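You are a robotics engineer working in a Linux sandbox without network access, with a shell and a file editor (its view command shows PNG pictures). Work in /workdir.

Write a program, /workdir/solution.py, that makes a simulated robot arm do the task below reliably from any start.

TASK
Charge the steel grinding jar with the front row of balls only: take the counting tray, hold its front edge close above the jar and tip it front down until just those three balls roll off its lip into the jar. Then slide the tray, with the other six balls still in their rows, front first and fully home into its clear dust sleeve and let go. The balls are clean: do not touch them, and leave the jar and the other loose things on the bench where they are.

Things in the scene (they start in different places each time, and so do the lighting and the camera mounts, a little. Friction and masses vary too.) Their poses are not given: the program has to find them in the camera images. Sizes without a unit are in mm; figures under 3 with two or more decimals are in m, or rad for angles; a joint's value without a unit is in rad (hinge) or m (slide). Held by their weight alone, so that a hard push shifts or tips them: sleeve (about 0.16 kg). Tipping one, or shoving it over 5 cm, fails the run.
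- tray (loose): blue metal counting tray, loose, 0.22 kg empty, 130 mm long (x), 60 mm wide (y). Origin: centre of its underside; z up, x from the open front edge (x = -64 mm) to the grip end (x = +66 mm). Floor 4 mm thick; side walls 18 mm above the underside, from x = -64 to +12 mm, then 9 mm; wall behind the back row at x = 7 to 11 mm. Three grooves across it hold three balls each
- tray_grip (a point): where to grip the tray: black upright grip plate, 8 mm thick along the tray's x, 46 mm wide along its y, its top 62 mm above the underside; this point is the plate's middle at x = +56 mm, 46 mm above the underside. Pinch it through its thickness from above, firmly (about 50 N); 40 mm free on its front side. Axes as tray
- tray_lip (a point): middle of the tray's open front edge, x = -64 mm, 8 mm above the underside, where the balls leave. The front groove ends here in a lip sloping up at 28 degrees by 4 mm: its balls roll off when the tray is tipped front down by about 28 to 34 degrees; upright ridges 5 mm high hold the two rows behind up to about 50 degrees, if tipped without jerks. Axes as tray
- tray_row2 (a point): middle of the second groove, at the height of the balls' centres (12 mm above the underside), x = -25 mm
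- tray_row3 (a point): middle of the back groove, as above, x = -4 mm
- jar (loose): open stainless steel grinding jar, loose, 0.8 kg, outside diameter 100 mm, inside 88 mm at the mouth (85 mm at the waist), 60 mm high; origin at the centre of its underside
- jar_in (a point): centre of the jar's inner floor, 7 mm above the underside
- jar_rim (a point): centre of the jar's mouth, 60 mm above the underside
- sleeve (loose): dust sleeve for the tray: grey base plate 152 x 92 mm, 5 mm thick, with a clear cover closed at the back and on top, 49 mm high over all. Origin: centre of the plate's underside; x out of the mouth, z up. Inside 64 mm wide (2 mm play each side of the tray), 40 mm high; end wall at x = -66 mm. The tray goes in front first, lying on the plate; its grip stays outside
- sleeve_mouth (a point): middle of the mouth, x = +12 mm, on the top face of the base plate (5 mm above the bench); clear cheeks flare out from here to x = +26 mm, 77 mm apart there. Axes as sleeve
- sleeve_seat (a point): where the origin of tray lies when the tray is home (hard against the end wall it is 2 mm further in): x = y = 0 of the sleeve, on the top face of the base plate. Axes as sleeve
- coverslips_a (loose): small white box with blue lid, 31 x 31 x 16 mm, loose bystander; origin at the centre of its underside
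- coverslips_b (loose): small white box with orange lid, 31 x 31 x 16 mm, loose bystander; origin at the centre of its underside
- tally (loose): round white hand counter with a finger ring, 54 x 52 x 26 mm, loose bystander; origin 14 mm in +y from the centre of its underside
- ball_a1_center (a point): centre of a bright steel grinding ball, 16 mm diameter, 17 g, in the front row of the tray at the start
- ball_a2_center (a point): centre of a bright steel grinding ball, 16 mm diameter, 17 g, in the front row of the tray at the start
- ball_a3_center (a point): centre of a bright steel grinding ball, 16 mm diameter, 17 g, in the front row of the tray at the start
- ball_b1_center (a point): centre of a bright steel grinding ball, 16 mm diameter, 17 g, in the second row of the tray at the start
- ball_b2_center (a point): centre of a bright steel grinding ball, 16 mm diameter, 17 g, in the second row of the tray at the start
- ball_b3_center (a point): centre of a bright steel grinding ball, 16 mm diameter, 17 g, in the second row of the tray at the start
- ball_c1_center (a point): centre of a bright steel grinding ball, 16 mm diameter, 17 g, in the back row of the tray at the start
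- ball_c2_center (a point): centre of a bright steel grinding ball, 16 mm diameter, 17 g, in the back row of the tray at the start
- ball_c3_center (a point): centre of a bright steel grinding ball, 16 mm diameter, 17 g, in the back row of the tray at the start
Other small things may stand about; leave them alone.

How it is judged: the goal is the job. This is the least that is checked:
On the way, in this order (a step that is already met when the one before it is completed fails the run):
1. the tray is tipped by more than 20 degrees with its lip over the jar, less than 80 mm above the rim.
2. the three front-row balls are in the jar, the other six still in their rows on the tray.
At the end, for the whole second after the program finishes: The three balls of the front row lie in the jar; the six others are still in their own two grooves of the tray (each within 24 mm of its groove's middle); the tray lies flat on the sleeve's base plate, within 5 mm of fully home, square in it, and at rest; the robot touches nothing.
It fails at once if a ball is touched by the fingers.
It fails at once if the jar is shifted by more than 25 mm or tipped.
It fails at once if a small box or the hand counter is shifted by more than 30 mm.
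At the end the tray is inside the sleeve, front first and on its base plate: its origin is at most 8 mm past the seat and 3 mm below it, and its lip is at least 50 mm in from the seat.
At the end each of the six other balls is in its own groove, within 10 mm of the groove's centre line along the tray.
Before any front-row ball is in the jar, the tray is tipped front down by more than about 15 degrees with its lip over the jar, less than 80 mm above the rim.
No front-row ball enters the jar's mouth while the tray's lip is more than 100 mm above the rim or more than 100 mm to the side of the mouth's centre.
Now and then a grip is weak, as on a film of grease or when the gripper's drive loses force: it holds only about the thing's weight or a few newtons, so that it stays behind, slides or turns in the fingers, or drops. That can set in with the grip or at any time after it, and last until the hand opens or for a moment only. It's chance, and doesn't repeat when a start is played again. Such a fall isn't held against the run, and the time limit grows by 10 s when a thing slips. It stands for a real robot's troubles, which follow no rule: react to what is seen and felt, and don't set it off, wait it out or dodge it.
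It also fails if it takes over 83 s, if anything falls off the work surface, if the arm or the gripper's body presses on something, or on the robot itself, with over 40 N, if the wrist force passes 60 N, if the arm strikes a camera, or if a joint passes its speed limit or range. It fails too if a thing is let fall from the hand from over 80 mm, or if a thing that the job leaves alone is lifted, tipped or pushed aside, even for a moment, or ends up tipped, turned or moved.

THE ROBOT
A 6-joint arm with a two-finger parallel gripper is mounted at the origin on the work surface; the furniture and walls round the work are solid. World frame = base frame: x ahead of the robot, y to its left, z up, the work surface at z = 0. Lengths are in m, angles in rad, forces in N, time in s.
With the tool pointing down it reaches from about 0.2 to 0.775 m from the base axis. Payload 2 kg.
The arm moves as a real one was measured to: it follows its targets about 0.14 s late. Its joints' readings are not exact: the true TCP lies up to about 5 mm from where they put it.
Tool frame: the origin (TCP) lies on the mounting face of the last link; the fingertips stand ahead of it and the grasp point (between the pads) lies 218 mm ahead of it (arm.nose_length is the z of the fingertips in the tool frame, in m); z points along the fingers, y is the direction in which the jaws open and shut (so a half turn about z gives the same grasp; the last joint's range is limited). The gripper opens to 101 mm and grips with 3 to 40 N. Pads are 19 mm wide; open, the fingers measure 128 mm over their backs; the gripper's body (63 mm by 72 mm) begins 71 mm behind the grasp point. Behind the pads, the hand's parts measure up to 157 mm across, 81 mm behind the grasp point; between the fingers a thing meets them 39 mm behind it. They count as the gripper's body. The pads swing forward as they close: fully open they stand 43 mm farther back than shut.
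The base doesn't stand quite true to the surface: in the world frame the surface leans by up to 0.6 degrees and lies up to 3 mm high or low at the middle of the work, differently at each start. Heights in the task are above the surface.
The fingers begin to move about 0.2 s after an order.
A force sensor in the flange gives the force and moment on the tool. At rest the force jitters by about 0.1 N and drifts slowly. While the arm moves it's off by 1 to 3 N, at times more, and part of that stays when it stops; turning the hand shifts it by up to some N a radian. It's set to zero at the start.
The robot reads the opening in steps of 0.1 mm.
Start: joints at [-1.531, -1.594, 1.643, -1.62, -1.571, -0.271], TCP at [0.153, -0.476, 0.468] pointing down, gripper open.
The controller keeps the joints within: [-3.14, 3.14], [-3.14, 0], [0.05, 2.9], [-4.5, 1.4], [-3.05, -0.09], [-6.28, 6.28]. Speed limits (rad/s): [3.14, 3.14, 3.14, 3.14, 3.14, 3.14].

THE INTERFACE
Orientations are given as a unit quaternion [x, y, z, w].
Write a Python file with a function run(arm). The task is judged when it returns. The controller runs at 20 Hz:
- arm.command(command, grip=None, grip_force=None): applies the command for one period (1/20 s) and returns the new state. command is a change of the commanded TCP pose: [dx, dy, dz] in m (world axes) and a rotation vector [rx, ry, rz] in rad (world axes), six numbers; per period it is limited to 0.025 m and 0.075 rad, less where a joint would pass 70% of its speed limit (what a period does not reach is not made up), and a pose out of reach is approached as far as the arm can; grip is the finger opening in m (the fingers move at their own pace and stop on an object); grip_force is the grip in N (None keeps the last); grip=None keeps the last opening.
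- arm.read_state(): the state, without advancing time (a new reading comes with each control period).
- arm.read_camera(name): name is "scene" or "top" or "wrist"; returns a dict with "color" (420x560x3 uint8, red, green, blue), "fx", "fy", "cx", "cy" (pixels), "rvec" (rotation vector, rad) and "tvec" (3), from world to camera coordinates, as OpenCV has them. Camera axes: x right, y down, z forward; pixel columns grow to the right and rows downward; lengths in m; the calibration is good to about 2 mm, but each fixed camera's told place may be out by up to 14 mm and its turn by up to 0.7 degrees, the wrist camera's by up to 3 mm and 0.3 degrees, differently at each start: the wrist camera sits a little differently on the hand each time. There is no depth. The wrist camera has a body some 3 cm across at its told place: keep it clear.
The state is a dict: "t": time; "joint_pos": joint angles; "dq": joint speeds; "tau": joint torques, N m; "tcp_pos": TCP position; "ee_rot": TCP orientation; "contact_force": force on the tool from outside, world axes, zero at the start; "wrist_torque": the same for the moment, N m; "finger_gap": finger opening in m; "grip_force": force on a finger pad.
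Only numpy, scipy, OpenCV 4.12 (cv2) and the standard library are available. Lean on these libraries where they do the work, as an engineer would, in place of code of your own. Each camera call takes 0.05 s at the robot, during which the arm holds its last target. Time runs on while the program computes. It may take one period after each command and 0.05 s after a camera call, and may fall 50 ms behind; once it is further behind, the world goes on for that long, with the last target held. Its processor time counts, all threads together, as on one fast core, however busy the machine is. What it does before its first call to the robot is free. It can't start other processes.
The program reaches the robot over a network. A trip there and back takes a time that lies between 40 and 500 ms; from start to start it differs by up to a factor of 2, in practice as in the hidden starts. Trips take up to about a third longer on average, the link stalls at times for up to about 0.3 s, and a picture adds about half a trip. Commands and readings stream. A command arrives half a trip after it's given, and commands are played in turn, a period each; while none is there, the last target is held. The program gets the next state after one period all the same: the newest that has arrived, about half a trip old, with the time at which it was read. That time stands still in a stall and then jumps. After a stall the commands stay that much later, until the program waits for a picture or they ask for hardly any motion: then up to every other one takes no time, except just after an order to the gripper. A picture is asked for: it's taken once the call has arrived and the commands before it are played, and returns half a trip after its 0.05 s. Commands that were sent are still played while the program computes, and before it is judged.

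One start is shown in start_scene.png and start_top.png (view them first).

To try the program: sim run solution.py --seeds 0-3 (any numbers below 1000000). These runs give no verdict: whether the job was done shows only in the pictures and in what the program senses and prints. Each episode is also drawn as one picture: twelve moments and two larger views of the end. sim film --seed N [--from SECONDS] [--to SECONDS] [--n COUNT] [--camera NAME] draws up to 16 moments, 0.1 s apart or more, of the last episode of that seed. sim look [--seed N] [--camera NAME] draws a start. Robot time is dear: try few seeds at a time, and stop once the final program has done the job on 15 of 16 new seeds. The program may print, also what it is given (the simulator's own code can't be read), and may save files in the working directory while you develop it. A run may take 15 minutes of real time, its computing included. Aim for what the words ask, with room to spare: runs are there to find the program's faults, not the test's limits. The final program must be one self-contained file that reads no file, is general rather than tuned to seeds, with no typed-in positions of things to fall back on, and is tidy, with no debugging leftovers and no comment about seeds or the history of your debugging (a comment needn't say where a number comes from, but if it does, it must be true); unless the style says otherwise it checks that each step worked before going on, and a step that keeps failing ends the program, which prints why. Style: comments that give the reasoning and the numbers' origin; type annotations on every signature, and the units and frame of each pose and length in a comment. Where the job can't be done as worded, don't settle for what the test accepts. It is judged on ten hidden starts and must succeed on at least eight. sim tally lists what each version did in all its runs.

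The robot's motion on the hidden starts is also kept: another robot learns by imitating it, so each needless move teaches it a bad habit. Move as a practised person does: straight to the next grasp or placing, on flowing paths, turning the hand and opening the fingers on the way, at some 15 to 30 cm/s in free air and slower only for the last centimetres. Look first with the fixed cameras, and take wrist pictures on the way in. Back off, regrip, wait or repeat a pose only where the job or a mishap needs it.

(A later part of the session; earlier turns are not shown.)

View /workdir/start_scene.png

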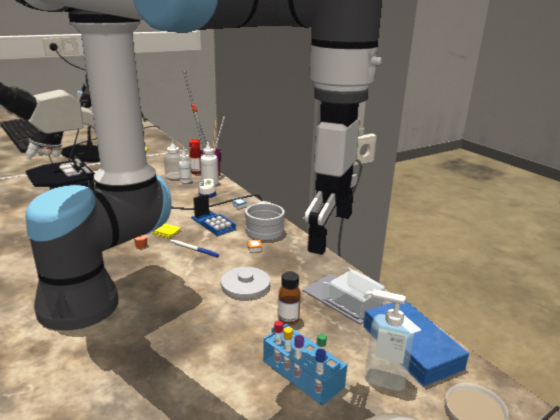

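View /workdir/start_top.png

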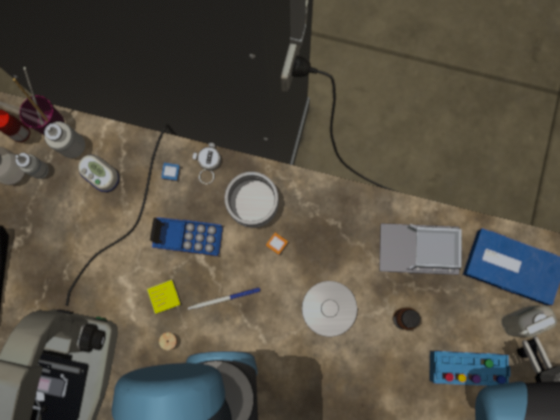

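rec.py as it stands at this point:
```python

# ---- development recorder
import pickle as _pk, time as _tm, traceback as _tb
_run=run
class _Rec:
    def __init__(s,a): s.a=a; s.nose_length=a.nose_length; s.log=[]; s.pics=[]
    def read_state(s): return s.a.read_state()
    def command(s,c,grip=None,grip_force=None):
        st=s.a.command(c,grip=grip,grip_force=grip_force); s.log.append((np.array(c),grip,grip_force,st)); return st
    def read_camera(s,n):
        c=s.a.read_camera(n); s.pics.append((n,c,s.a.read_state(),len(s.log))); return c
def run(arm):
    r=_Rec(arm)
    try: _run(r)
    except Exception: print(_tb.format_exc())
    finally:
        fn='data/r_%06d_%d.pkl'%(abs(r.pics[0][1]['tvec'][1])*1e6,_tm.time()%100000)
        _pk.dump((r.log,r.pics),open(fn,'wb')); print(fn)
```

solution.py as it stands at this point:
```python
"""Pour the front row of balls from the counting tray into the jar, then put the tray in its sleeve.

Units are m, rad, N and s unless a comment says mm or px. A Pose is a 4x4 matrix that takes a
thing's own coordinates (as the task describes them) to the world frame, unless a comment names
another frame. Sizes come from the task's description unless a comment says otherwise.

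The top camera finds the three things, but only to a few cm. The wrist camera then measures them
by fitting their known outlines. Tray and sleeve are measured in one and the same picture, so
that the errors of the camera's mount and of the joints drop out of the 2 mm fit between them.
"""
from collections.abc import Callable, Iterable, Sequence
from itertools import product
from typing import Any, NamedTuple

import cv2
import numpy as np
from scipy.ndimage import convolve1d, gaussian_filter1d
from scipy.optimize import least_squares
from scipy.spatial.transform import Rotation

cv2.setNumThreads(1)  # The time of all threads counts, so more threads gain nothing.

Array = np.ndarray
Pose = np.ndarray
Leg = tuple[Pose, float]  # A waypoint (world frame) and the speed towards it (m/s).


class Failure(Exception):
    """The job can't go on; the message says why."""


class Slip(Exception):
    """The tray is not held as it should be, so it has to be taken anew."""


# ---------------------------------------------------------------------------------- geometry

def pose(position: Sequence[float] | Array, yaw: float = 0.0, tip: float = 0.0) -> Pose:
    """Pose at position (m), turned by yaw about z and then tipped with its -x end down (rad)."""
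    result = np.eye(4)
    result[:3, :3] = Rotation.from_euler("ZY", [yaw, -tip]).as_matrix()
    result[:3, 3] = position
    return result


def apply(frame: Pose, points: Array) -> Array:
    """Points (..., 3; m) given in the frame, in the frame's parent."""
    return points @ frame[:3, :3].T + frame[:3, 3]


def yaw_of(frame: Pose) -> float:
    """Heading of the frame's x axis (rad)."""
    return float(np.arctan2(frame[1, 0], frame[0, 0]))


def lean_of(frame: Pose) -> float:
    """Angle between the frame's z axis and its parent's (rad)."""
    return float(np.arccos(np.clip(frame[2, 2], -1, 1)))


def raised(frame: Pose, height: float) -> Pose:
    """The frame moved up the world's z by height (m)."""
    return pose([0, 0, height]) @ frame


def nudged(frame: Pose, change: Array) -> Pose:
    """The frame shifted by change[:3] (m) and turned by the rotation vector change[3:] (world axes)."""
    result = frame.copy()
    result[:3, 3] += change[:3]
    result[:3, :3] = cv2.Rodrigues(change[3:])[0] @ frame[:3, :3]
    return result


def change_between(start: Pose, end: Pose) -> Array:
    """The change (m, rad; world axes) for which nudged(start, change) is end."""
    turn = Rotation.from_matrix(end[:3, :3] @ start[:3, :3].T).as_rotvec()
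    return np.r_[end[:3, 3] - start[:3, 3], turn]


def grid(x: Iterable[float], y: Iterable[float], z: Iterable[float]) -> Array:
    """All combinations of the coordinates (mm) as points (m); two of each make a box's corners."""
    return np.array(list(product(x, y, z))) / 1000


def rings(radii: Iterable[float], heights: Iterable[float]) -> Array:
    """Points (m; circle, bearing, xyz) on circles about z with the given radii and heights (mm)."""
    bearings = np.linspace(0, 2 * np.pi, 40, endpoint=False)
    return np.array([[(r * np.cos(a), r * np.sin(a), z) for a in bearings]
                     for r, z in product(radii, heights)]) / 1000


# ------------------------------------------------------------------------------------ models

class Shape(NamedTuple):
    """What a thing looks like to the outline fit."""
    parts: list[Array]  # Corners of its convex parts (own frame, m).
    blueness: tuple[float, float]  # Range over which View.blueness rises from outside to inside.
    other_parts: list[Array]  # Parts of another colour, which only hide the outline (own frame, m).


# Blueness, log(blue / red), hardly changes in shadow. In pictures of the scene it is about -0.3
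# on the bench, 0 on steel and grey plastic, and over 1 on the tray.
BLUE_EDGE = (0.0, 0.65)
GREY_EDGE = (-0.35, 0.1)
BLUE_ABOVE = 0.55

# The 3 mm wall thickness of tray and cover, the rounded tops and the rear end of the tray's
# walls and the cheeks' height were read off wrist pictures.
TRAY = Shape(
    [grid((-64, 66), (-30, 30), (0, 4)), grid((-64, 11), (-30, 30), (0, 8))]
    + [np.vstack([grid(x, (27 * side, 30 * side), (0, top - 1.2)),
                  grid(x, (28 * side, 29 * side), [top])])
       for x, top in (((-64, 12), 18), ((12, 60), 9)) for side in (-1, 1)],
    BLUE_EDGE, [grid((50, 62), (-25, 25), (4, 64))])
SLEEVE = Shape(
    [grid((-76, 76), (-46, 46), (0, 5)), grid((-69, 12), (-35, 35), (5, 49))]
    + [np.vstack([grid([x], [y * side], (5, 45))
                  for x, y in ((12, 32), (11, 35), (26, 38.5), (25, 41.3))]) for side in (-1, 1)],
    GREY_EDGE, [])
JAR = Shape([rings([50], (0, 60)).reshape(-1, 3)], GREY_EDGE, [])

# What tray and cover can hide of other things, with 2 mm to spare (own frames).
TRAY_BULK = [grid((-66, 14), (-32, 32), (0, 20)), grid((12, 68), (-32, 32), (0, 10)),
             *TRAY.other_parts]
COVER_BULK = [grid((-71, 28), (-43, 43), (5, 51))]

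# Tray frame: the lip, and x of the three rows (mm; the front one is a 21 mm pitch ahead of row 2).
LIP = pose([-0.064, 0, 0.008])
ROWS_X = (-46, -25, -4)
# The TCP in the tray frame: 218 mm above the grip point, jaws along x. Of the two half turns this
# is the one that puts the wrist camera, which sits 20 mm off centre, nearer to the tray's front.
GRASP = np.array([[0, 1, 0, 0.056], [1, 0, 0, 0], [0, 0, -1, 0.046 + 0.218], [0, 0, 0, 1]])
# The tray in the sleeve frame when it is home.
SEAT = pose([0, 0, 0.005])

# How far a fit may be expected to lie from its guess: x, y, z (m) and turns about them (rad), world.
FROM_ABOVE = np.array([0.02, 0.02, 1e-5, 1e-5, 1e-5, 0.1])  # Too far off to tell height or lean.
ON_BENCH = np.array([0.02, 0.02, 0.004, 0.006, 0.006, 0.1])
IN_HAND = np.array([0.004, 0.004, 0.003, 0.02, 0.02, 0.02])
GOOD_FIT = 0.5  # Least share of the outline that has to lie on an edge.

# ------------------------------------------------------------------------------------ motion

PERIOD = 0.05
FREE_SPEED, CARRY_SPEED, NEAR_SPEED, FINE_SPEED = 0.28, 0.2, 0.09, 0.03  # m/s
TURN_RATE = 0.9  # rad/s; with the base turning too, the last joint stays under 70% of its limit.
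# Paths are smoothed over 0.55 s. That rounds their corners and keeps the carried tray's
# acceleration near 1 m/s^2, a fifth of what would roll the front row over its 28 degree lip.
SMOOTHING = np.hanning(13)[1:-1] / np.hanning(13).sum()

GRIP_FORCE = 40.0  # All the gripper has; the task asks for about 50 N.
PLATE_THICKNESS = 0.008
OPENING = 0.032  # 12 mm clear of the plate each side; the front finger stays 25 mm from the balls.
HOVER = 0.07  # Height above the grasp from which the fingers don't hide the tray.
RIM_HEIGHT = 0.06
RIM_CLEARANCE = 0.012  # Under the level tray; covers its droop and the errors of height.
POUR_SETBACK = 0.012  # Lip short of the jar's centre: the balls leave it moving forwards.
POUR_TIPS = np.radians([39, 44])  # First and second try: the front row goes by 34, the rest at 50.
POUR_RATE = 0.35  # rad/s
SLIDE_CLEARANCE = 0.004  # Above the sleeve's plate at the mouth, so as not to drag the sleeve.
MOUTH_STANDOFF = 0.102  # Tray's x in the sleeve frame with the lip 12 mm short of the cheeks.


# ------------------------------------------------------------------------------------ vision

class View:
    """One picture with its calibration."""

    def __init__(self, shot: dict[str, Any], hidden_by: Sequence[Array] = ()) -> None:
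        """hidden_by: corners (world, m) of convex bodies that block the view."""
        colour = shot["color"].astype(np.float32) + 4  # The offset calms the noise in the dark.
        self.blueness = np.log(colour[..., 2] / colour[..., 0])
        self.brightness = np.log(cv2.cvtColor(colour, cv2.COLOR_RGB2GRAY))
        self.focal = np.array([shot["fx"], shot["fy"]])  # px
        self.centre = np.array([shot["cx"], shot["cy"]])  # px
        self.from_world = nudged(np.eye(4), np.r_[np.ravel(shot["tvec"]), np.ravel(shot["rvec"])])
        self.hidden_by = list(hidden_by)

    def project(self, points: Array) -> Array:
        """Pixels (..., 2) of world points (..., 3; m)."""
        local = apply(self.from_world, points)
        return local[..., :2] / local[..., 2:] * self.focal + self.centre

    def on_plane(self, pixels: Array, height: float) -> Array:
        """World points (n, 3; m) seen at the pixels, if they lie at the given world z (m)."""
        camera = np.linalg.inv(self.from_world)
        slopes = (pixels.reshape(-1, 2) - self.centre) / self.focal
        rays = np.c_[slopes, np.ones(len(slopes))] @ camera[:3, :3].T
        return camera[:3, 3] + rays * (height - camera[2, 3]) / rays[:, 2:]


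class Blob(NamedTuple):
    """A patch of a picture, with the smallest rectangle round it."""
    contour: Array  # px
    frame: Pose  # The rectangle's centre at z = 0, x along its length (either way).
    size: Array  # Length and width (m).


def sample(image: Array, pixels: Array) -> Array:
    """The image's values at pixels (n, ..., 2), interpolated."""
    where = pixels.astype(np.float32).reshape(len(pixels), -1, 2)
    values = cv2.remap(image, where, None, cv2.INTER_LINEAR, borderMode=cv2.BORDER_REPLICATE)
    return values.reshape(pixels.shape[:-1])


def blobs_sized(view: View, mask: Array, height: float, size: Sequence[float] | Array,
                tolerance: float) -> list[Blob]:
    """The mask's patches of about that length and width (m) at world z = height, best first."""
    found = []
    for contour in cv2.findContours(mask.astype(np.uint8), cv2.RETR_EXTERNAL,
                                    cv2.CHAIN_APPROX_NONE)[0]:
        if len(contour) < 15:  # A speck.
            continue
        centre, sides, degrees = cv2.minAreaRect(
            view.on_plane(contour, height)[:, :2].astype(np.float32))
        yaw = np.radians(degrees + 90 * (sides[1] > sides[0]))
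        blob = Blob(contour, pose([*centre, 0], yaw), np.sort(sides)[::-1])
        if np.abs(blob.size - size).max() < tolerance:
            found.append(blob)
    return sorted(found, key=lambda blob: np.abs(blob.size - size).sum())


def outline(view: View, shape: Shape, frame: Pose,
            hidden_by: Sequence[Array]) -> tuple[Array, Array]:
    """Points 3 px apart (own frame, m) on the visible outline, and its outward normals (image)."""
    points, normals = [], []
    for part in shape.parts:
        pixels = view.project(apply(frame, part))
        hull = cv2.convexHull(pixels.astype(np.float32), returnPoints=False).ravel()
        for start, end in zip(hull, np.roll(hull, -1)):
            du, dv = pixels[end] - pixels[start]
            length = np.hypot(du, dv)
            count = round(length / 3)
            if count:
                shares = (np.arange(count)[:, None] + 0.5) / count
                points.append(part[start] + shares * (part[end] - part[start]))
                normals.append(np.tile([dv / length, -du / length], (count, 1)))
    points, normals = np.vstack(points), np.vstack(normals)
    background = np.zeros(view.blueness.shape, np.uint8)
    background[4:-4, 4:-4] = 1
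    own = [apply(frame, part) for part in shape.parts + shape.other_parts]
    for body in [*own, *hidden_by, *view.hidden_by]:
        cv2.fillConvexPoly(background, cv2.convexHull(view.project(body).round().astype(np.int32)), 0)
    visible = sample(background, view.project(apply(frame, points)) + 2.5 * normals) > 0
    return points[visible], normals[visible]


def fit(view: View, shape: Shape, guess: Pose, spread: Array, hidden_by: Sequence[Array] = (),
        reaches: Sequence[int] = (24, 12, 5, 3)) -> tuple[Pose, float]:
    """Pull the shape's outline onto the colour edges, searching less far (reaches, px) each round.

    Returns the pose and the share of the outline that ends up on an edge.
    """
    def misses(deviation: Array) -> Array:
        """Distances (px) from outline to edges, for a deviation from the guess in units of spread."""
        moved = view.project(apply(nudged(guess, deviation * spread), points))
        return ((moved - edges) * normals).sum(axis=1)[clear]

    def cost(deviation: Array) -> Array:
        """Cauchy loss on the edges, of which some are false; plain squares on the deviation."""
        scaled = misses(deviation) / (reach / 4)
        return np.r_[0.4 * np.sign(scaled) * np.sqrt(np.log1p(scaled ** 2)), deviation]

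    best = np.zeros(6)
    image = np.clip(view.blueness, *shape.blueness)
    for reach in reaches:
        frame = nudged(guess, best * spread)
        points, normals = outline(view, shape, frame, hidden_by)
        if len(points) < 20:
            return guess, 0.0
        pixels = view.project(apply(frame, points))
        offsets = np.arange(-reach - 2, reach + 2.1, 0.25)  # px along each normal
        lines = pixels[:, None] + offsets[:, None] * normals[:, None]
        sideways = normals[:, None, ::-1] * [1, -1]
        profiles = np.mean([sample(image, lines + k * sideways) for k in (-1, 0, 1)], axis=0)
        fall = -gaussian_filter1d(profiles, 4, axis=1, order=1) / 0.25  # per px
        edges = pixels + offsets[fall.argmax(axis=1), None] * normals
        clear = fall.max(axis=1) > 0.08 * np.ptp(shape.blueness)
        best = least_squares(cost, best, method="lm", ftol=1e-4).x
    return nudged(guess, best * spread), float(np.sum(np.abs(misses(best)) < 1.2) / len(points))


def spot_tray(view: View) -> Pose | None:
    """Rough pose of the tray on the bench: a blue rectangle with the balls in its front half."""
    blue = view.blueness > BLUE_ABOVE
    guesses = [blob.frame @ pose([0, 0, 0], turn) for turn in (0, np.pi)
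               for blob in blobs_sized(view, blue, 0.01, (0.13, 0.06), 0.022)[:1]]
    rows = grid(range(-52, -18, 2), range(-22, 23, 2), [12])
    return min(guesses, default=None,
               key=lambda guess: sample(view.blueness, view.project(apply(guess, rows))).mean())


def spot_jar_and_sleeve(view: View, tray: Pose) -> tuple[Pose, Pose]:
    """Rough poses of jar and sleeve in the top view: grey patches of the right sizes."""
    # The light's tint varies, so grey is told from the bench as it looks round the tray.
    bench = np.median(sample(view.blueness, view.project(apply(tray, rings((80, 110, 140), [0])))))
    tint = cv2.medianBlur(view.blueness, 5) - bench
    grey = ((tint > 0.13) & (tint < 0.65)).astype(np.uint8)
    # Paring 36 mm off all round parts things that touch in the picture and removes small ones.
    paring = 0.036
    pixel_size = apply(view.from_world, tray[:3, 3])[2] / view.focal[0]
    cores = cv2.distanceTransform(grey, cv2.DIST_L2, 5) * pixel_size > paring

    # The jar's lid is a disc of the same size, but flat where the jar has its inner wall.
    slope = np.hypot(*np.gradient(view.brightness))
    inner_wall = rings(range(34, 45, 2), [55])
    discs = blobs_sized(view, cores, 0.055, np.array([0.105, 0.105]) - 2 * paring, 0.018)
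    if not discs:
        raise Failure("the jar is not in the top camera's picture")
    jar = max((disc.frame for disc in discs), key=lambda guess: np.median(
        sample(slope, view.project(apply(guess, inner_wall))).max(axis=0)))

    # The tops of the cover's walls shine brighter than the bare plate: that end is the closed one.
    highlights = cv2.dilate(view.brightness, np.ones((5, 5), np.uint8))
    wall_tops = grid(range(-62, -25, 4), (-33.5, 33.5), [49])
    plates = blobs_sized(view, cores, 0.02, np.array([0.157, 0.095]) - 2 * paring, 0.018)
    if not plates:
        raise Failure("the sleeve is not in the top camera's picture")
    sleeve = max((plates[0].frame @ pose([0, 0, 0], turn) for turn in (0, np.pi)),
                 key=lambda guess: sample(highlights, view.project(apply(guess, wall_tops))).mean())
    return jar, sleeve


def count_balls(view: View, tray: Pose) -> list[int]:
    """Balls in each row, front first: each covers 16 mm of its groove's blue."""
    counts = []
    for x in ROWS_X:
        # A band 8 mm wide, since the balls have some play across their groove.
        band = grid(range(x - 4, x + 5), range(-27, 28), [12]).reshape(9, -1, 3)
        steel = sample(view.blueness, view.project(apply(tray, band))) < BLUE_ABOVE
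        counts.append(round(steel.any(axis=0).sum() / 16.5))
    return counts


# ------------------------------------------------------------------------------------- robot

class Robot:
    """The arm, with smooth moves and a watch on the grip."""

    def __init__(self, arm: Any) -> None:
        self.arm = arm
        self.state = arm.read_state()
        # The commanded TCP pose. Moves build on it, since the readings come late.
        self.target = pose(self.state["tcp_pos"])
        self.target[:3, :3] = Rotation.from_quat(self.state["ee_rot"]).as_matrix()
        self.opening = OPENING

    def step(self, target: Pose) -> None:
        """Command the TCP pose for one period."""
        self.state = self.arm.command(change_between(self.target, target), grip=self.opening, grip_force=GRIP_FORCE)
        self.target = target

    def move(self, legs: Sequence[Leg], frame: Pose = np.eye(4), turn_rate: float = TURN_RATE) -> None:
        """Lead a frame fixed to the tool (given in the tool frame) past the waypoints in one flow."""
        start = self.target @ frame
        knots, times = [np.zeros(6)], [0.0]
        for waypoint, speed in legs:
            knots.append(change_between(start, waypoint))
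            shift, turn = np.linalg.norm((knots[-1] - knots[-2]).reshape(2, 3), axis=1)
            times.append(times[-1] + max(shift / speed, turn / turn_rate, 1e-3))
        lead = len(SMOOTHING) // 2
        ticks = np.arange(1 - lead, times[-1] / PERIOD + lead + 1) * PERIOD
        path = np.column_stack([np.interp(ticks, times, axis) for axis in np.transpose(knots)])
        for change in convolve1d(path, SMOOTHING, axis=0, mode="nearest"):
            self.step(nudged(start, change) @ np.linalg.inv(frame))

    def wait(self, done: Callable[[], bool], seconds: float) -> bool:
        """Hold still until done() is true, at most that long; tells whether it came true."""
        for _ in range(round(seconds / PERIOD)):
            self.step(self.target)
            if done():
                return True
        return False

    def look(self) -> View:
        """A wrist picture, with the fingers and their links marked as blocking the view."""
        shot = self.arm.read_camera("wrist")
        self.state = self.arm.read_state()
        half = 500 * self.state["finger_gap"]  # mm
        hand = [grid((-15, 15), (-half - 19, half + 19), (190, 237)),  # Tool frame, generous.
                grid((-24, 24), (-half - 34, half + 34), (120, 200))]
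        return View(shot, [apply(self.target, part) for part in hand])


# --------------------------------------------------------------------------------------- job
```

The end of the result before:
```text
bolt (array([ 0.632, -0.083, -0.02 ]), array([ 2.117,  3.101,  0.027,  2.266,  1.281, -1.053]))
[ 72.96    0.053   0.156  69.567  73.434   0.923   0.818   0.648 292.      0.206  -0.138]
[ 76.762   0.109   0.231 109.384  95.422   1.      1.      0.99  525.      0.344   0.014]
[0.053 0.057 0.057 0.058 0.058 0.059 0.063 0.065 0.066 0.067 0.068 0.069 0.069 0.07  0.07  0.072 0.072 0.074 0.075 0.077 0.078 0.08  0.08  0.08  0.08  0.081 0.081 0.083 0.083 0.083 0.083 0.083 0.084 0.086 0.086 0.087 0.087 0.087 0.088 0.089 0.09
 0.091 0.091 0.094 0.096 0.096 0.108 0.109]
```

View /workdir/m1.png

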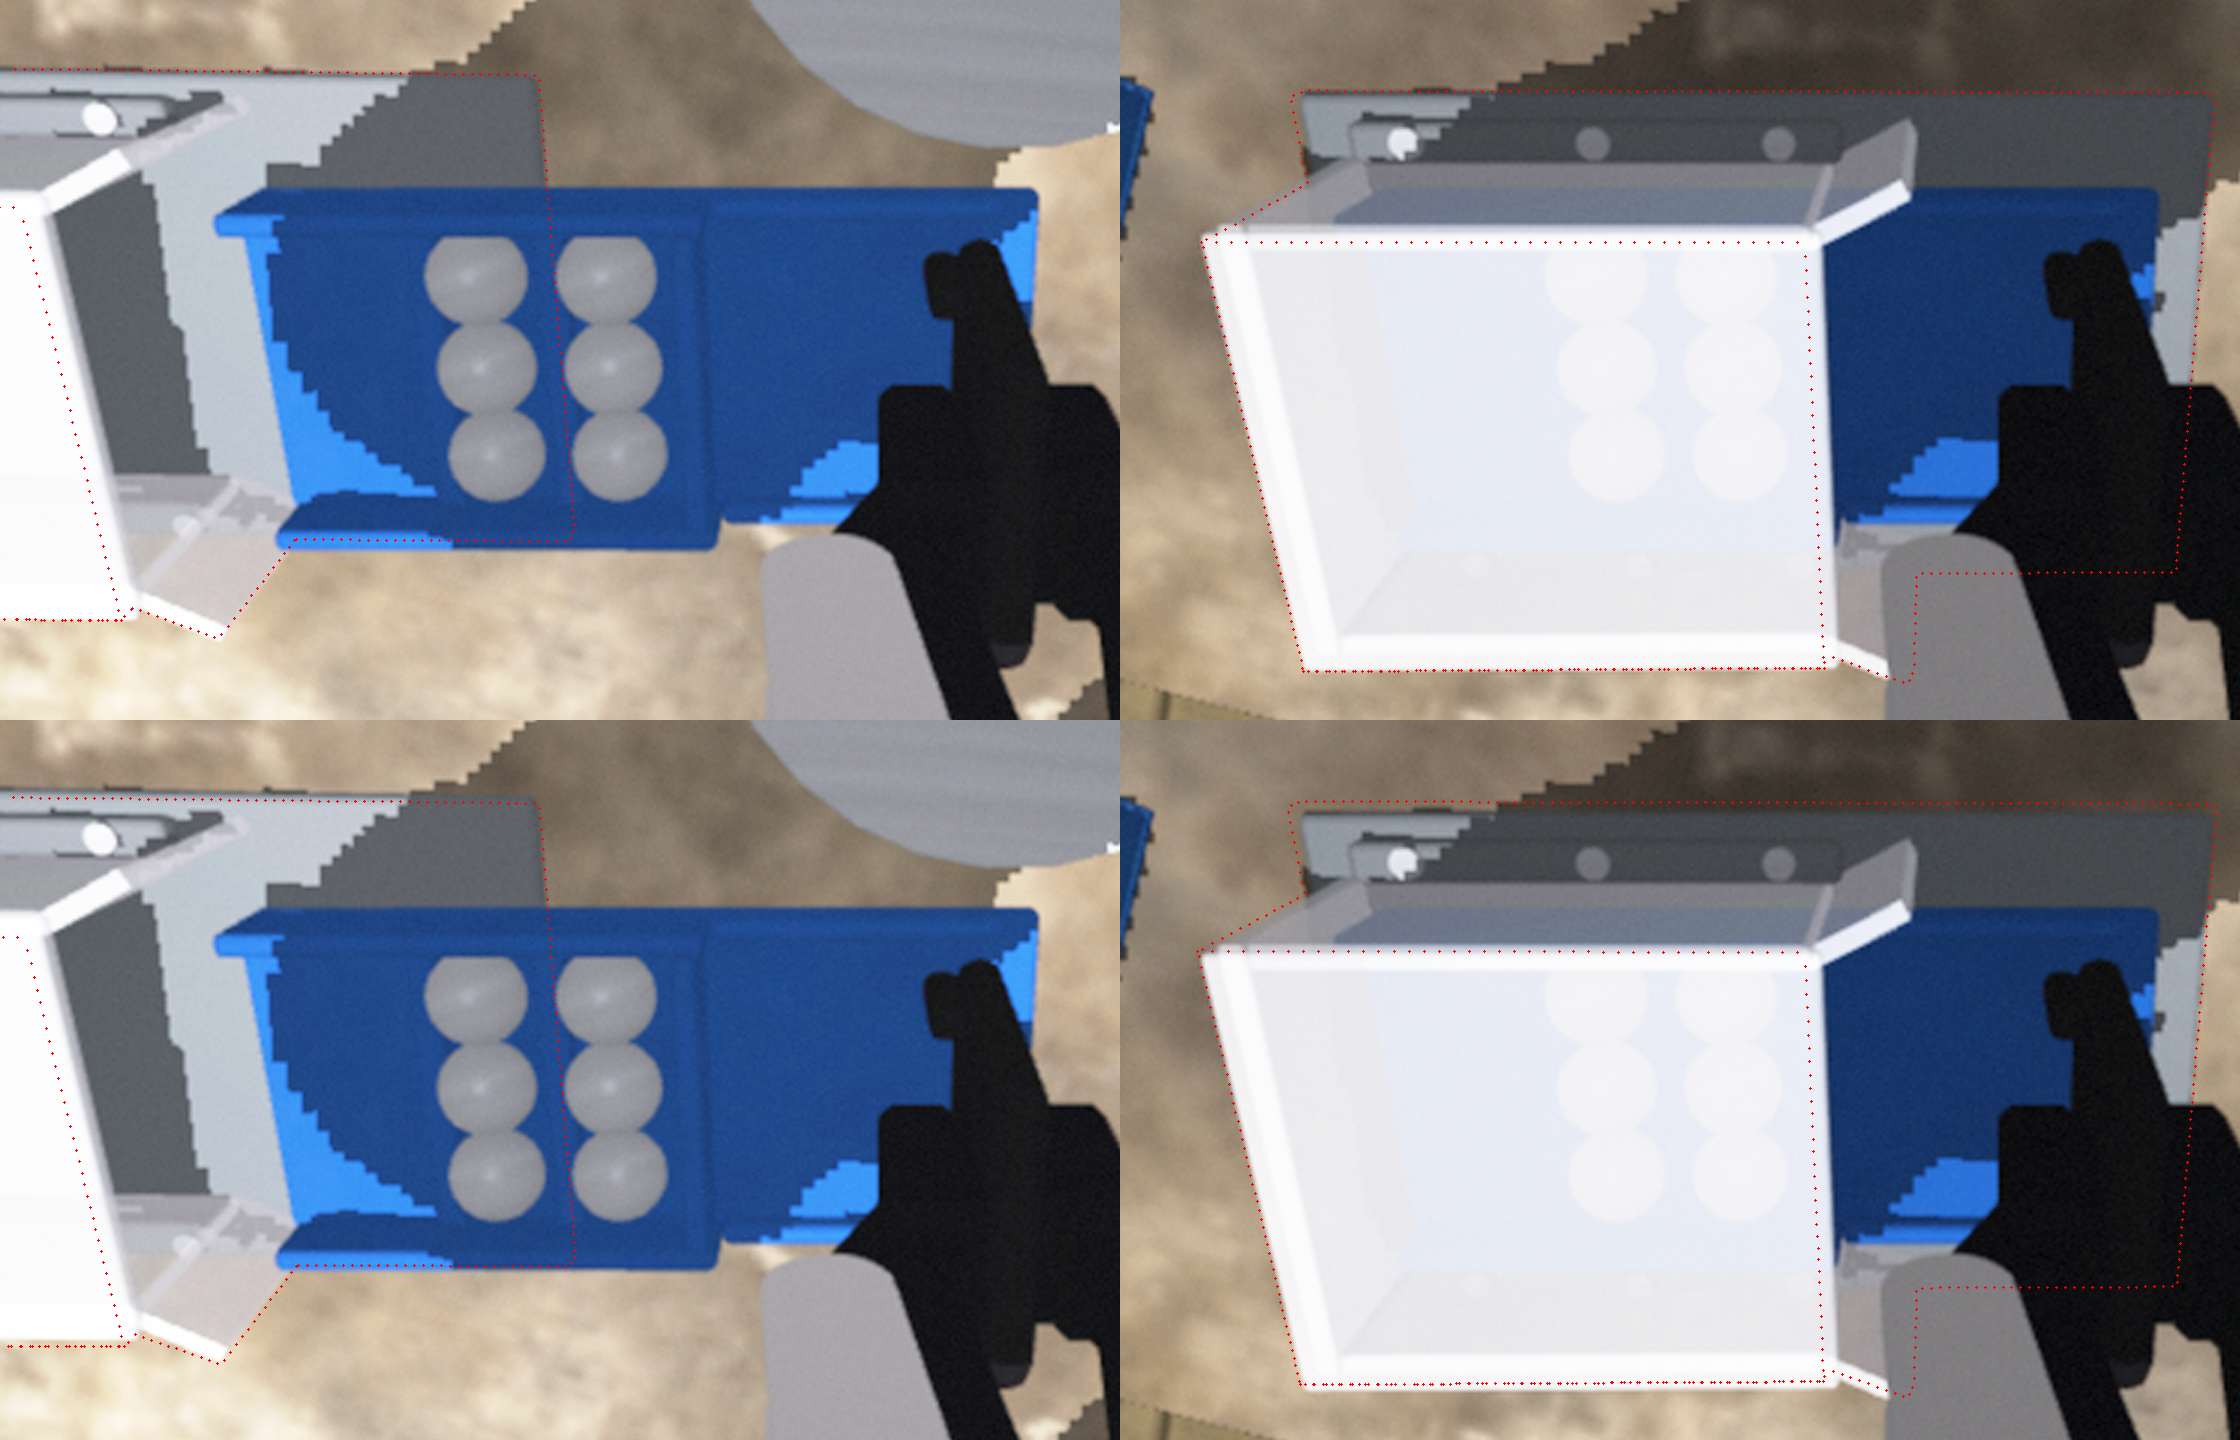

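```bash
cd /workdir; cat > dist.py <<'E'
from solution import *
import pickle,itertools
np.set_printoptions(precision=4,suppress=True,linewidth=250)
sift=cv2.SIFT_create(contrastThreshold=.015)
for fs in (['data/r_490911_17607.pkl','data/r_490911_18065.pkl'],['data/r_471538_17627.pkl'],['data/r_449375_18067.pkl']):
    P=[p[1] for f in fs for p in pickle.load(open(f,'rb'))[1] if p[0]=='wrist']; V=[View(p) for p in P]
    K=[sift.detectAndCompute(cv2.cvtColor(p['color'],cv2.COLOR_RGB2GRAY),cv2.erode(((v.blueness<-.12)&(v.blueness>-.42)).astype('u1'),np.ones((15,15)))) for p,v in zip(P,V)]
    M=[]
    for i,j in itertools.combinations(range(len(V)),2):
        m=[a for a,b in cv2.BFMatcher().knnMatch(K[i][1],K[j][1],2) if a.distance<.7*b.distance]
        if len(m)<12: continue
        a=np.array([K[i][0][x.queryIdx].pt for x in m]); b=np.array([K[j][0][x.trainIdx].pt for x in m])
        ok=(np.linalg.norm(V[i].on_plane(a,0)-V[j].on_plane(b,0),axis=1)<.008)&(np.linalg.norm(a-b,axis=1)>8)
        if ok.sum()>8: M.append((i,j,a[ok],b[ok]))
    def back(v,u,x):
        s=(u-v.centre)/v.focal/(1+x[1]); s=s*(1-x[0]*(s**2).sum(1,keepdims=True))
        C=np.linalg.inv(v.from_world)@nudged(np.eye(4),x[2:8]); C=nudged(np.eye(4),np.r_[0,0,x[8],x[9],x[10],0])@pose([-.42,.1,0])@C
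        r=np.c_[s,np.ones(len(s))]@C[:3,:3].T; return (C[:3,3]-r*C[2,3]/r[:,2:])[:,:2]
    for sk in (1e-6,1):
        sg=np.array([sk,.005]+[.002]*3+[.004]*3+[.003,.007,.007])
        r=least_squares(lambda x:np.r_[np.concatenate([(back(V[i],a,x*sg)-back(V[j],b,x*sg)).ravel() for i,j,a,b in M])*2000,x],np.zeros(11),loss='soft_l1')
        print(len(r.fun),r.x*sg,np.median(np.abs(r.fun))/2)
E
python3 dist.py
```

```text
4653 [ 0.      0.0027 -0.0042 -0.0007 -0.0031  0.0005  0.0119 -0.0166 -0.0035 -0.0075 -0.0077] 0.13495013667867706
4653 [ 0.001   0.0027 -0.0042 -0.0007 -0.0032  0.0005  0.012  -0.0167 -0.0035 -0.0074 -0.0078] 0.1349738392086297
2325 [-0.      0.0057 -0.0036  0.0006  0.      0.0045  0.0113 -0.0157  0.0009  0.0023  0.0018] 0.10021792955804132
2325 [-0.0011  0.0058 -0.0036  0.0006  0.0001  0.0045  0.0112 -0.0156  0.0009  0.0022  0.0017] 0.10038875549243931
639 [-0.      0.0059 -0.0015  0.0001 -0.0034  0.0005  0.0065 -0.016  -0.001   0.0005 -0.0156] 0.15811692725462012
639 [-0.0012  0.0059 -0.0015  0.     -0.0033  0.0006  0.0066 -0.0162 -0.001   0.0005 -0.0157] 0.15600170366827232
```

```bash
cd /workdir; python3 - <<'E'
s=open('solution.py').read()
s=s.replace("grid((-69, 12), (-35, 35), (5, 49))","grid((-70, 14), (-36, 36), (5, 49))").replace("((12, 32), (11, 35), (26, 38.5), (25, 41.3))","((12, 32), (11, 35), (26, 38.5), (25, 41.5))")
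s=s.replace("""# The 3 mm wall thickness of tray and cover, the rounded tops and the rear end of the tray's
# walls and the cheeks' height were read off wrist pictures.""","""# The walls' thickness, the rounded tops and rear ends of the tray's walls, the roof's front edge
# and the cheeks' height were read off wrist pictures.""").replace("grid((-71, 28)","grid((-72, 28)").replace("(-33.5, 33.5)","(-34, 34)")
s=s.replace("""(mm; the front one is a 21 mm pitch ahead of row 2).""","""(mm). The front balls can roll some 4 mm either
# way of theirs, as seen in wrist pictures.""").replace("ROWS_X = (-46,","ROWS_X = (-50,")
s=s[:s.index("# ------------------------------------------------------------------------------------- robot")]
s=s.replace("SLIDE_CLEARANCE = 0.004","SLIDE_CLEARANCE = 0.003")
s=s.replace("GOOD_FIT = 0.5 ","ASKEW = np.array([0.02, 0.02, 0.02, 0.2, 0.2, 0.2])  # After a slip.\nGOOD_FIT = 0.5 ")
s=s.replace("short of the cheeks.\n","""short of the cheeks.
HOME_TOLERANCE = 0.0025  # Along the sleeve, from the seat; the end wall is 2 mm further in.
TOUCH_SPEED = 0.005  # The contact was measured at 20 N/mm, and news of it comes 0.3 s late.
TOUCH_FORCE = 1.8  # About half the loaded tray's weight, and above the sensor's jitter.
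ATTEMPTS = 4
""")
s+='''# ------------------------------------------------------------------------------------- robot

class Robot:
    """The arm, with smooth moves and a watch on the grip."""

    def __init__(self, arm: Any) -> None:
        self.arm = arm
        self.state = arm.read_state()
        # The commanded TCP pose. Moves build on it, since the readings come late.
        self.target = pose(self.state["tcp_pos"])
        self.target[:3, :3] = Rotation.from_quat(self.state["ee_rot"]).as_matrix()
        self.opening = OPENING
        self.watch_grip = False

    def pinches(self) -> bool:
        """Whether something at least about as thick as the grip plate keeps the fingers apart."""
        return self.opening == 0 and self.state["finger_gap"] > PLATE_GAP - 0.002

    def grips_firmly(self) -> bool:
        """Whether the pads lie flat on the plate, and hard. A drooping tray prises them apart."""
        return (abs(self.state["finger_gap"] - PLATE_GAP) < 0.0015
                and self.state["grip_force"] > GRIP_FORCE / 2)

    def step(self, target: Pose) -> None:
        """Command the TCP pose for one period."""
        self.state = self.arm.command(change_between(self.target, target),
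                                      grip=self.opening, grip_force=GRIP_FORCE)
        self.target = target

    def move(self, legs: Sequence[Leg], frame: Pose = np.eye(4),
             turn_rate: float = TURN_RATE) -> None:
        """Lead a frame fixed to the tool (given in the tool frame) past the waypoints in one flow."""
        start = self.target @ frame
        knots, times = [np.zeros(6)], [0.0]
        for waypoint, speed in legs:
            knots.append(change_between(start, waypoint))
            shift, turn = np.linalg.norm((knots[-1] - knots[-2]).reshape(2, 3), axis=1)
            times.append(times[-1] + max(shift / speed, turn / turn_rate, 1e-3))
        lead = len(SMOOTHING) // 2
        ticks = np.arange(1 - lead, times[-1] / PERIOD + lead + 1) * PERIOD
        path = np.column_stack([np.interp(ticks, times, axis) for axis in np.transpose(knots)])
        for change in convolve1d(path, SMOOTHING, axis=0, mode="nearest"):
            before = self.target
            self.step(nudged(start, change) @ np.linalg.inv(frame))
            if self.watch_grip and not self.grips_firmly():
                stride = change_between(before, self.target)
                for share in (0.75, 0.5, 0.25):  # A dead stop would throw the balls forwards.
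                    self.step(nudged(self.target, share * stride))
                raise Slip("the grip gave way")

    def wait(self, done: Callable[[], bool], seconds: float) -> bool:
        """Hold still until done() is true, at most that long; tells whether it came true."""
        for _ in range(round(seconds / PERIOD)):
            self.step(self.target)
            if done():
                return True
        return False

    def close(self) -> None:
        """Pinch the grip plate."""
        self.opening = 0.0
        if not self.wait(self.grips_firmly, 1.6):
            raise Slip("the fingers did not close firmly on the grip plate")
        self.watch_grip = True

    def open(self) -> None:
        """Let go, returning as soon as the pads are clear of the plate."""
        self.opening, self.watch_grip = OPENING, False
        if not self.wait(lambda: self.state["finger_gap"] > OPENING / 2, 3.0):
            raise Failure("the fingers do not open")

    def touch_down(self, depth: float) -> bool:
        """Sink until something takes the load, by at most depth (m); tells whether it did."""
        forces = [self.state["contact_force"][2]]
        for _ in range(round(depth / TOUCH_SPEED / PERIOD)):
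            self.step(raised(self.target, -TOUCH_SPEED * PERIOD))
            forces.append(self.state["contact_force"][2])
            # The readings come late, so the first four are still of the freely hanging load.
            if np.mean(forces[-2:]) - np.mean(forces[:4]) > TOUCH_FORCE:
                return True
        return False

    def look(self) -> View:
        """A wrist picture, with the fingers and their links marked as blocking the view."""
        shot = self.arm.read_camera("wrist")
        self.state = self.arm.read_state()
        half = 500 * self.state["finger_gap"]  # mm
        hand = [grid((-15, 15), (-half - 19, half + 19), (190, 237)),  # Tool frame, generous.
                grid((-24, 24), (-half - 34, half + 34), (120, 200))]
        return View(shot, [apply(self.target, part) for part in hand])


# --------------------------------------------------------------------------------------- job

class Job:
    """The steps of the task. Each starts from wherever the hand is, so it can be taken up again."""

    def __init__(self, arm: Any) -> None:
        """Survey the bench with the top camera."""
        self.robot = Robot(arm)
        view = View(arm.read_camera("top"))
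        tray = spot_tray(view)
        if tray is None:
            raise Failure("the tray is not in the top camera's picture")
        jar, sleeve = spot_jar_and_sleeve(view, tray)
        # World poses, as last seen.
        self.tray, self.jar, self.sleeve = (
            fit(view, shape, guess, FROM_ABOVE, reaches=(6, 3))[0]
            for shape, guess in ((TRAY, tray), (JAR, jar), (SLEEVE, sleeve)))
        self.held = np.linalg.inv(GRASP)  # The gripped tray in the tool frame.
        self.free_spot = self.tray  # Where the tray can be set down (world).
        self.tipped = False
        self.poured = False

    def carried(self) -> Pose:
        """World pose of the gripped tray."""
        return self.robot.target @ self.held

    def from_seat(self, tray: Pose) -> Pose:
        """A world pose of the tray in the frame of its seat in the sleeve."""
        return np.linalg.inv(self.sleeve @ SEAT) @ tray

    def on_track(self, out: float, up: float) -> Pose:
        """World pose of the tray in line with the sleeve, that far (m) out from its seat and up."""
        return self.sleeve @ SEAT @ pose([out, 0, up])

    def near_seat(self, tray: Pose, out: float) -> bool:
        """Whether the tray (world) is low, in line with the sleeve and less than out (m) from home."""
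        x, y, z = self.from_seat(tray)[:3, 3]
        return bool(x < out and abs(y) < 0.02 and z < 0.035)

    def fit_tray(self, view: View, guess: Pose, spread: Array) -> tuple[Pose, float]:
        """Outline fit of the tray, of which the sleeve's cover may hide a part."""
        return fit(view, TRAY, guess, spread, [apply(self.sleeve, part) for part in COVER_BULK])

    def measure_held(self, view: View) -> None:
        """Measure how the tray sits in the hand, and check that it has not shifted there."""
        expected = self.carried()
        tray, quality = self.fit_tray(view, expected, IN_HAND)
        if quality < GOOD_FIT or np.linalg.norm(tray[:3, 3] - expected[:3, 3]) > 0.008:
            raise Slip("the tray has shifted in the fingers")
        self.tray, self.held = tray, np.linalg.inv(self.robot.target) @ tray

    def measure_sleeve(self, view: View) -> None:
        """Measure the sleeve, of which the tray hides a part."""
        in_the_way = [apply(self.tray, part) for part in TRAY_BULK]
        for reaches in ((24, 12, 5, 3), (48, 24, 12, 5, 3), (8, 5, 3)):
            sleeve, quality = fit(view, SLEEVE, self.sleeve, ON_BENCH, in_the_way, reaches)
            if quality > GOOD_FIT:
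                self.sleeve = sleeve
                return
        raise Failure("the wrist camera does not find the sleeve")

    def approach(self) -> None:
        """Go above the grip plate and measure the tray from close by."""
        self.robot.move([(raised(self.tray @ GRASP, HOVER), FREE_SPEED)])
        view = self.robot.look()
        guesses = [guess for guess in (spot_tray(view), self.tray) if guess is not None]
        tray, quality = self.fit_tray(view, guesses[0], ON_BENCH)
        if quality < GOOD_FIT:
            raise Failure("the wrist camera does not find the tray")
        # The top camera is out by nearly the same amount for all three things.
        correction = pose(tray[:3, 3] - self.tray[:3, 3])
        self.jar, self.sleeve = correction @ self.jar, correction @ self.sleeve
        self.tray = self.free_spot = tray

    def take(self) -> None:
        """Come down along the grip plate, in line before the fingertips reach it, and pinch it."""
        self.held = np.linalg.inv(GRASP)
        self.robot.move([(self.tray @ pose([0, 0, 0.042]) @ GRASP, LIFT_SPEED),
                         (self.tray @ GRASP, NEAR_SPEED)])
        self.robot.close()

    def over_jar_height(self, lip: Pose) -> Pose:
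        """The lip's pose (world) moved up or down to where the level tray clears the jar."""
        return raised(lip, self.jar[2, 3] + RIM_HEIGHT + RIM_CLEARANCE + LIP[2, 3] - lip[2, 3])

    def pouring_pose(self, tip: float) -> Pose:
        """World pose of the lip above the jar's mouth, tipped front down by tip (rad)."""
        # The tray points across the arm's reach. The hand, which swings 0.3 m as it tips, then
        # moves along the bench, not towards the robot or the wall behind the jar.
        yaw = np.arctan2(self.jar[1, 3], self.jar[0, 3]) + np.pi / 2
        if np.cos(yaw - yaw_of(self.tray)) < 0:
            yaw += np.pi
        return self.over_jar_height(pose(self.jar[:3, 3], yaw) @ pose([POUR_SETBACK, 0, 0], 0, tip))

    def pour(self) -> None:
        """Carry the tray to the jar and tip it about its lip until the front row is gone."""
        # Straight up first: the jar may stand within a centimetre of the tray.
        self.robot.move([(raised(self.over_jar_height(self.carried() @ LIP), 0.006), LIFT_SPEED),
                         (self.pouring_pose(0), LIFT_SPEED)], self.held @ LIP)
        view = self.robot.look()
        self.measure_held(view)
        rows = count_balls(view, self.tray)
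        if rows[1:] != [3, 3] or (rows[0] != 3 and not self.tipped):
            raise Failure(f"the rows hold {rows} balls, and balls may not be put back by hand")
        jar, quality = fit(view, JAR, self.jar, ON_BENCH,
                           [apply(self.tray, part) for part in TRAY_BULK])
        if quality > GOOD_FIT:  # Else the survey has to do; the mouth leaves 15 mm each side.
            self.jar = pose([*jar[:2, 3], self.jar[2, 3]])
        self.tipped = True
        for tip in POUR_TIPS:
            self.robot.move([(raised(self.pouring_pose(tip), -0.004), NEAR_SPEED)],
                            self.held @ LIP, POUR_RATE)
            view = self.robot.look()
            self.measure_held(view)
            if count_balls(view, self.tray)[0] == 0:
                self.poured = True
                return
        raise Failure("a front-row ball stays on the tray, and tipping further would spill the rest")

    def bring_to_sleeve(self) -> None:
        """Level the tray on the way, and come down before the mouth once clear of the jar."""
        goal = self.on_track(MOUTH_STANDOFF, 0.01) @ LIP
        legs = [(self.over_jar_height(goal), CARRY_SPEED), (goal, LIFT_SPEED)]
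        lip = self.carried() @ LIP
        if lip[2, 3] < self.over_jar_height(lip)[2, 3] - 0.008:  # Low after a slip.
            legs.insert(0, (self.over_jar_height(lip), LIFT_SPEED))
        self.robot.move(legs, self.held @ LIP, LEVELLING_RATE)

    def slide_home(self) -> None:
        """Line the tray up with the sleeve, slide it in and let its weight down on the plate."""
        view = self.robot.look()
        self.measure_held(view)
        self.measure_sleeve(view)
        if not self.near_seat(self.tray, CHEEKS_REACHED):
            rows = count_balls(view, self.tray)
            if rows != [0, 3, 3]:
                raise Failure(f"the rows hold {rows} balls after pouring, not [0, 3, 3]")
        for _ in range(ATTEMPTS):
            out = self.from_seat(self.tray)[0, 3]
            stages = ((CHEEKS_REACHED, SLIDE_CLEARANCE + 0.002, NEAR_SPEED / 2),
                      (0.01, SLIDE_CLEARANCE, NEAR_SPEED))
            legs = [(self.on_track(x, up), speed) for x, up, speed in stages if x < out]
            self.robot.move([*legs, (self.on_track(0, SLIDE_CLEARANCE), FINE_SPEED)], self.held)
            # The sleeve is too light for the wrist to feel it being pushed along, so look.
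            view = self.robot.look()
            self.measure_held(view)
            self.measure_sleeve(view)
            if self.is_home():
                break
        else:
            raise Failure("the tray does not go fully into the sleeve")
        self.robot.touch_down(SLIDE_CLEARANCE + 0.004)

    def is_home(self) -> bool:
        """Whether the tray, as last seen, is fully in the sleeve and square in it."""
        offset = self.from_seat(self.tray)
        return bool(offset[0, 3] < HOME_TOLERANCE and abs(offset[1, 3]) < 0.005
                    and abs(yaw_of(offset)) < 0.06)

    def leave(self) -> None:
        """Let go, lift the hand clear and check that the tray has stayed home."""
        let_go_at = self.carried()
        self.robot.open()
        self.robot.move([(raised(self.robot.target, HOVER), CARRY_SPEED)])
        view = self.robot.look()
        self.tray, quality = self.fit_tray(view, let_go_at, IN_HAND)
        self.measure_sleeve(view)
        if quality < GOOD_FIT or not self.is_home():
            raise Slip("the tray is not home after letting go")

    def recover(self) -> None:
        self.robot.look(); self.robot.watch_grip=False; self.robot.wait(lambda:False,1.0); self.robot.look(); self.robot.arm.read_camera('scene')
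        raise Failure('no recovery yet')

    def carry_on(self) -> None:
        """Do the steps that are still to do."""
        if not self.robot.watch_grip:
            self.take()
        if not self.poured:
            self.pour()
        if not self.near_seat(self.carried(), CHEEKS_REACHED):
            self.bring_to_sleeve()
        self.slide_home()
        self.leave()


def run(arm: Any) -> None:
    """Do the job, taking it up again after a slip, and print how it ended."""
    try:
        job = Job(arm)
        job.approach()
        for _ in range(ATTEMPTS):
            try:
                job.carry_on()
                print("Done: the front row is poured and the tray is home in its sleeve.")
                return
            except Slip as slip:
                print(f"Recovering: {slip}.")
                job.recover()
        raise Failure(f"the tray slipped {ATTEMPTS} times")
    except Failure as failure:
        print(f"Stopped: {failure}.")
'''
s=s.replace("FREE_SPEED, CARRY_SPEED, NEAR_SPEED, FINE_SPEED = 0.28, 0.2, 0.09, 0.03","FREE_SPEED, CARRY_SPEED, LIFT_SPEED, NEAR_SPEED, FINE_SPEED = 0.28, 0.2, 0.15, 0.09, 0.03")
s=s.replace("PLATE_THICKNESS = 0.008","PLATE_GAP = 0.007  # What the gripper reads when it squeezes the 8 mm plate.")
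s=s.replace("POUR_RATE = 0.35  # rad/s","POUR_RATE, LEVELLING_RATE = 0.35, 0.6  # rad/s")
s=s.replace("HOME_TOLERANCE =","CHEEKS_REACHED = 0.09  # The same with the lip at the cheeks.\nHOME_TOLERANCE =",1)
open('solution.py','w').write(s)
r=open('rec.py').read()
r=r.replace("_run=run\n",'''_run=run
INJ=None
np.set_printoptions(suppress=True)
def _f(T): return '%s %s'%((T[:3,3]*1e3).round(1),Rotation.from_matrix(T[:3,:3]).as_euler('ZYX',degrees=True).round(1))
_Q=[]
_fit=fit
def fit(*a,**k):
    r=_fit(*a,**k); _Q.append(round(r[1],2)); return r
_cb=count_balls
def count_balls(*a):
    r=_cb(*a); _Q.append(r); return r
_ST={}
def _wrap(n,msg):
    f=getattr(Job,n)
    def g(s,*a):
        _ST.setdefault(n,len(s.robot.arm.log))
        r=f(s,*a)
        if msg: print(' %.1f'%s.robot.state['t'],n,msg(s),_Q); _Q.clear()
        return r
    setattr(Job,n,g)
_wrap('approach',lambda s:_f(s.tray)); _wrap('pour',lambda s:_f(GRASP@s.held)+' gap %.1f F %.0f'%(s.robot.state['finger_gap']*1e3,s.robot.state['grip_force']))
_wrap('measure_sleeve',lambda s:_f(s.sleeve)+' rel '+_f(s.from_seat(s.tray))); _wrap('recover',lambda s:_f(s.tray)+' held '+_f(GRASP@s.held))
for _n in ('take','bring_to_sleeve','slide_home'): _wrap(_n,None)
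''').replace("        st=s.a.command","""        if INJ and INJ[0] in _ST and not hasattr(s,'over'):
            k=len(s.log)-_ST[INJ[0]]-INJ[1]
            if k>=0:
                if k>=INJ[2] or (grip>0 and k>0): s.over=1
                else: grip_force=INJ[3]
        st=s.a.command""")
open('rec.py','w').write(r)
E
cat solution.py rec.py > dev.py; sim run dev.py --seeds 27-31
```

```text
seed 27: ran (13.31 s)
  peaks (forces smoothed over 0.04 s; joint_speed as a share of its limit): {'wrist_N': 7.37, 'joint_speed': 0.5}
  printed:
     3.3 approach [397.8  65.6  -2.2] [100.1  -0.    0. ] [0.97, 0.95, 0.94, 0.95]
    Recovering: the tray has shifted in the fingers.
    Stopped: no recovery yet.
    data/r_466453_19026.pkl
seed 28: ran (18.76 s)
  peaks (forces smoothed over 0.04 s; joint_speed as a share of its limit): {'wrist_N': 30.27, 'joint_speed': 0.53}
  printed:
     3.6 approach [446.4  97.8  -1.5] [69.8  0.   0. ] [0.99, 0.91, 0.84, 0.97]
     10.5 pour [-0.7 -0.3 -0.4] [-0.2 -0.1  0.4] gap 7.0 F 35 [0.94, [3, 3, 3], 0.96, 0.95, [0, 3, 3]]
     12.9 measure_sleeve [ 380.9 -305.7   -2.3] [92.9 -0.  -0. ] rel [99.3 -3.5 12.2] [ 1.9  0.1 -0. ] [1.0, 0.9]
     15.2 measure_sleeve [ 383.  -304.9   -3. ] [93.2 -0.3  0.1] rel [-0.3  2.7  3.7] [-0.3  0.3 -0.1] [[0, 3, 3], 1.0, 1.0]
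     17.4 measure_sleeve [ 382.6 -305.8   -3.2] [93.  -0.4  0.1] rel [-0.   2.2  0.8] [-0.1  0.4 -0.1] [1.0, 1.0]
    Done: the front row is poured and the tray is home in its sleeve.
    data/r_471618_19032.pkl
seed 29: ran (13.31 s)
  peaks (forces smoothed over 0.04 s; joint_speed as a share of its limit): {'wrist_N': 6.53, 'joint_speed': 0.55}
  printed:
     3.4 approach [401.8  68.4  -2.1] [79.5 -0.   0. ] [0.99, 1.0, 0.94, 0.91]
    Recovering: the tray has shifted in the fingers.
    Stopped: no recovery yet.
    data/r_485897_19026.pkl
seed 30: ran (12.87 s)
  peaks (forces smoothed over 0.04 s; joint_speed as a share of its limit): {'wrist_N': 5.85, 'joint_speed': 0.52}
  printed:
     3.3 approach [412.5  62.1  -4.7] [92.3 -0.   0. ] [0.98, 1.0, 0.94, 0.9]
    Recovering: the tray has shifted in the fingers.
    Stopped: no recovery yet.
    data/r_447289_19026.pkl
seed 31: ran (13.05 s)
  peaks (forces smoothed over 0.04 s; joint_speed as a share of its limit): {'wrist_N': 8.11, 'joint_speed': 0.47}
  printed:
     3.4 approach [419.2  87.6  -2.3] [106.3   0.   -0. ] [0.96, 0.91, 0.93, 0.87]
    Recovering: the tray has shifted in the fingers.
    Stopped: no recovery yet.
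    data/r_484978_19044.pkl
seed 27 drawn, picture: /workdir/pics/film_11_27.png
seed 28 drawn, picture: /workdir/pics/film_11_28.png
seed 29 drawn, picture: /workdir/pics/film_11_29.png
seed 30 drawn, picture: /workdir/pics/film_11_30.png
seed 31 drawn, picture: /workdir/pics/film_11_31.png
5 run
```

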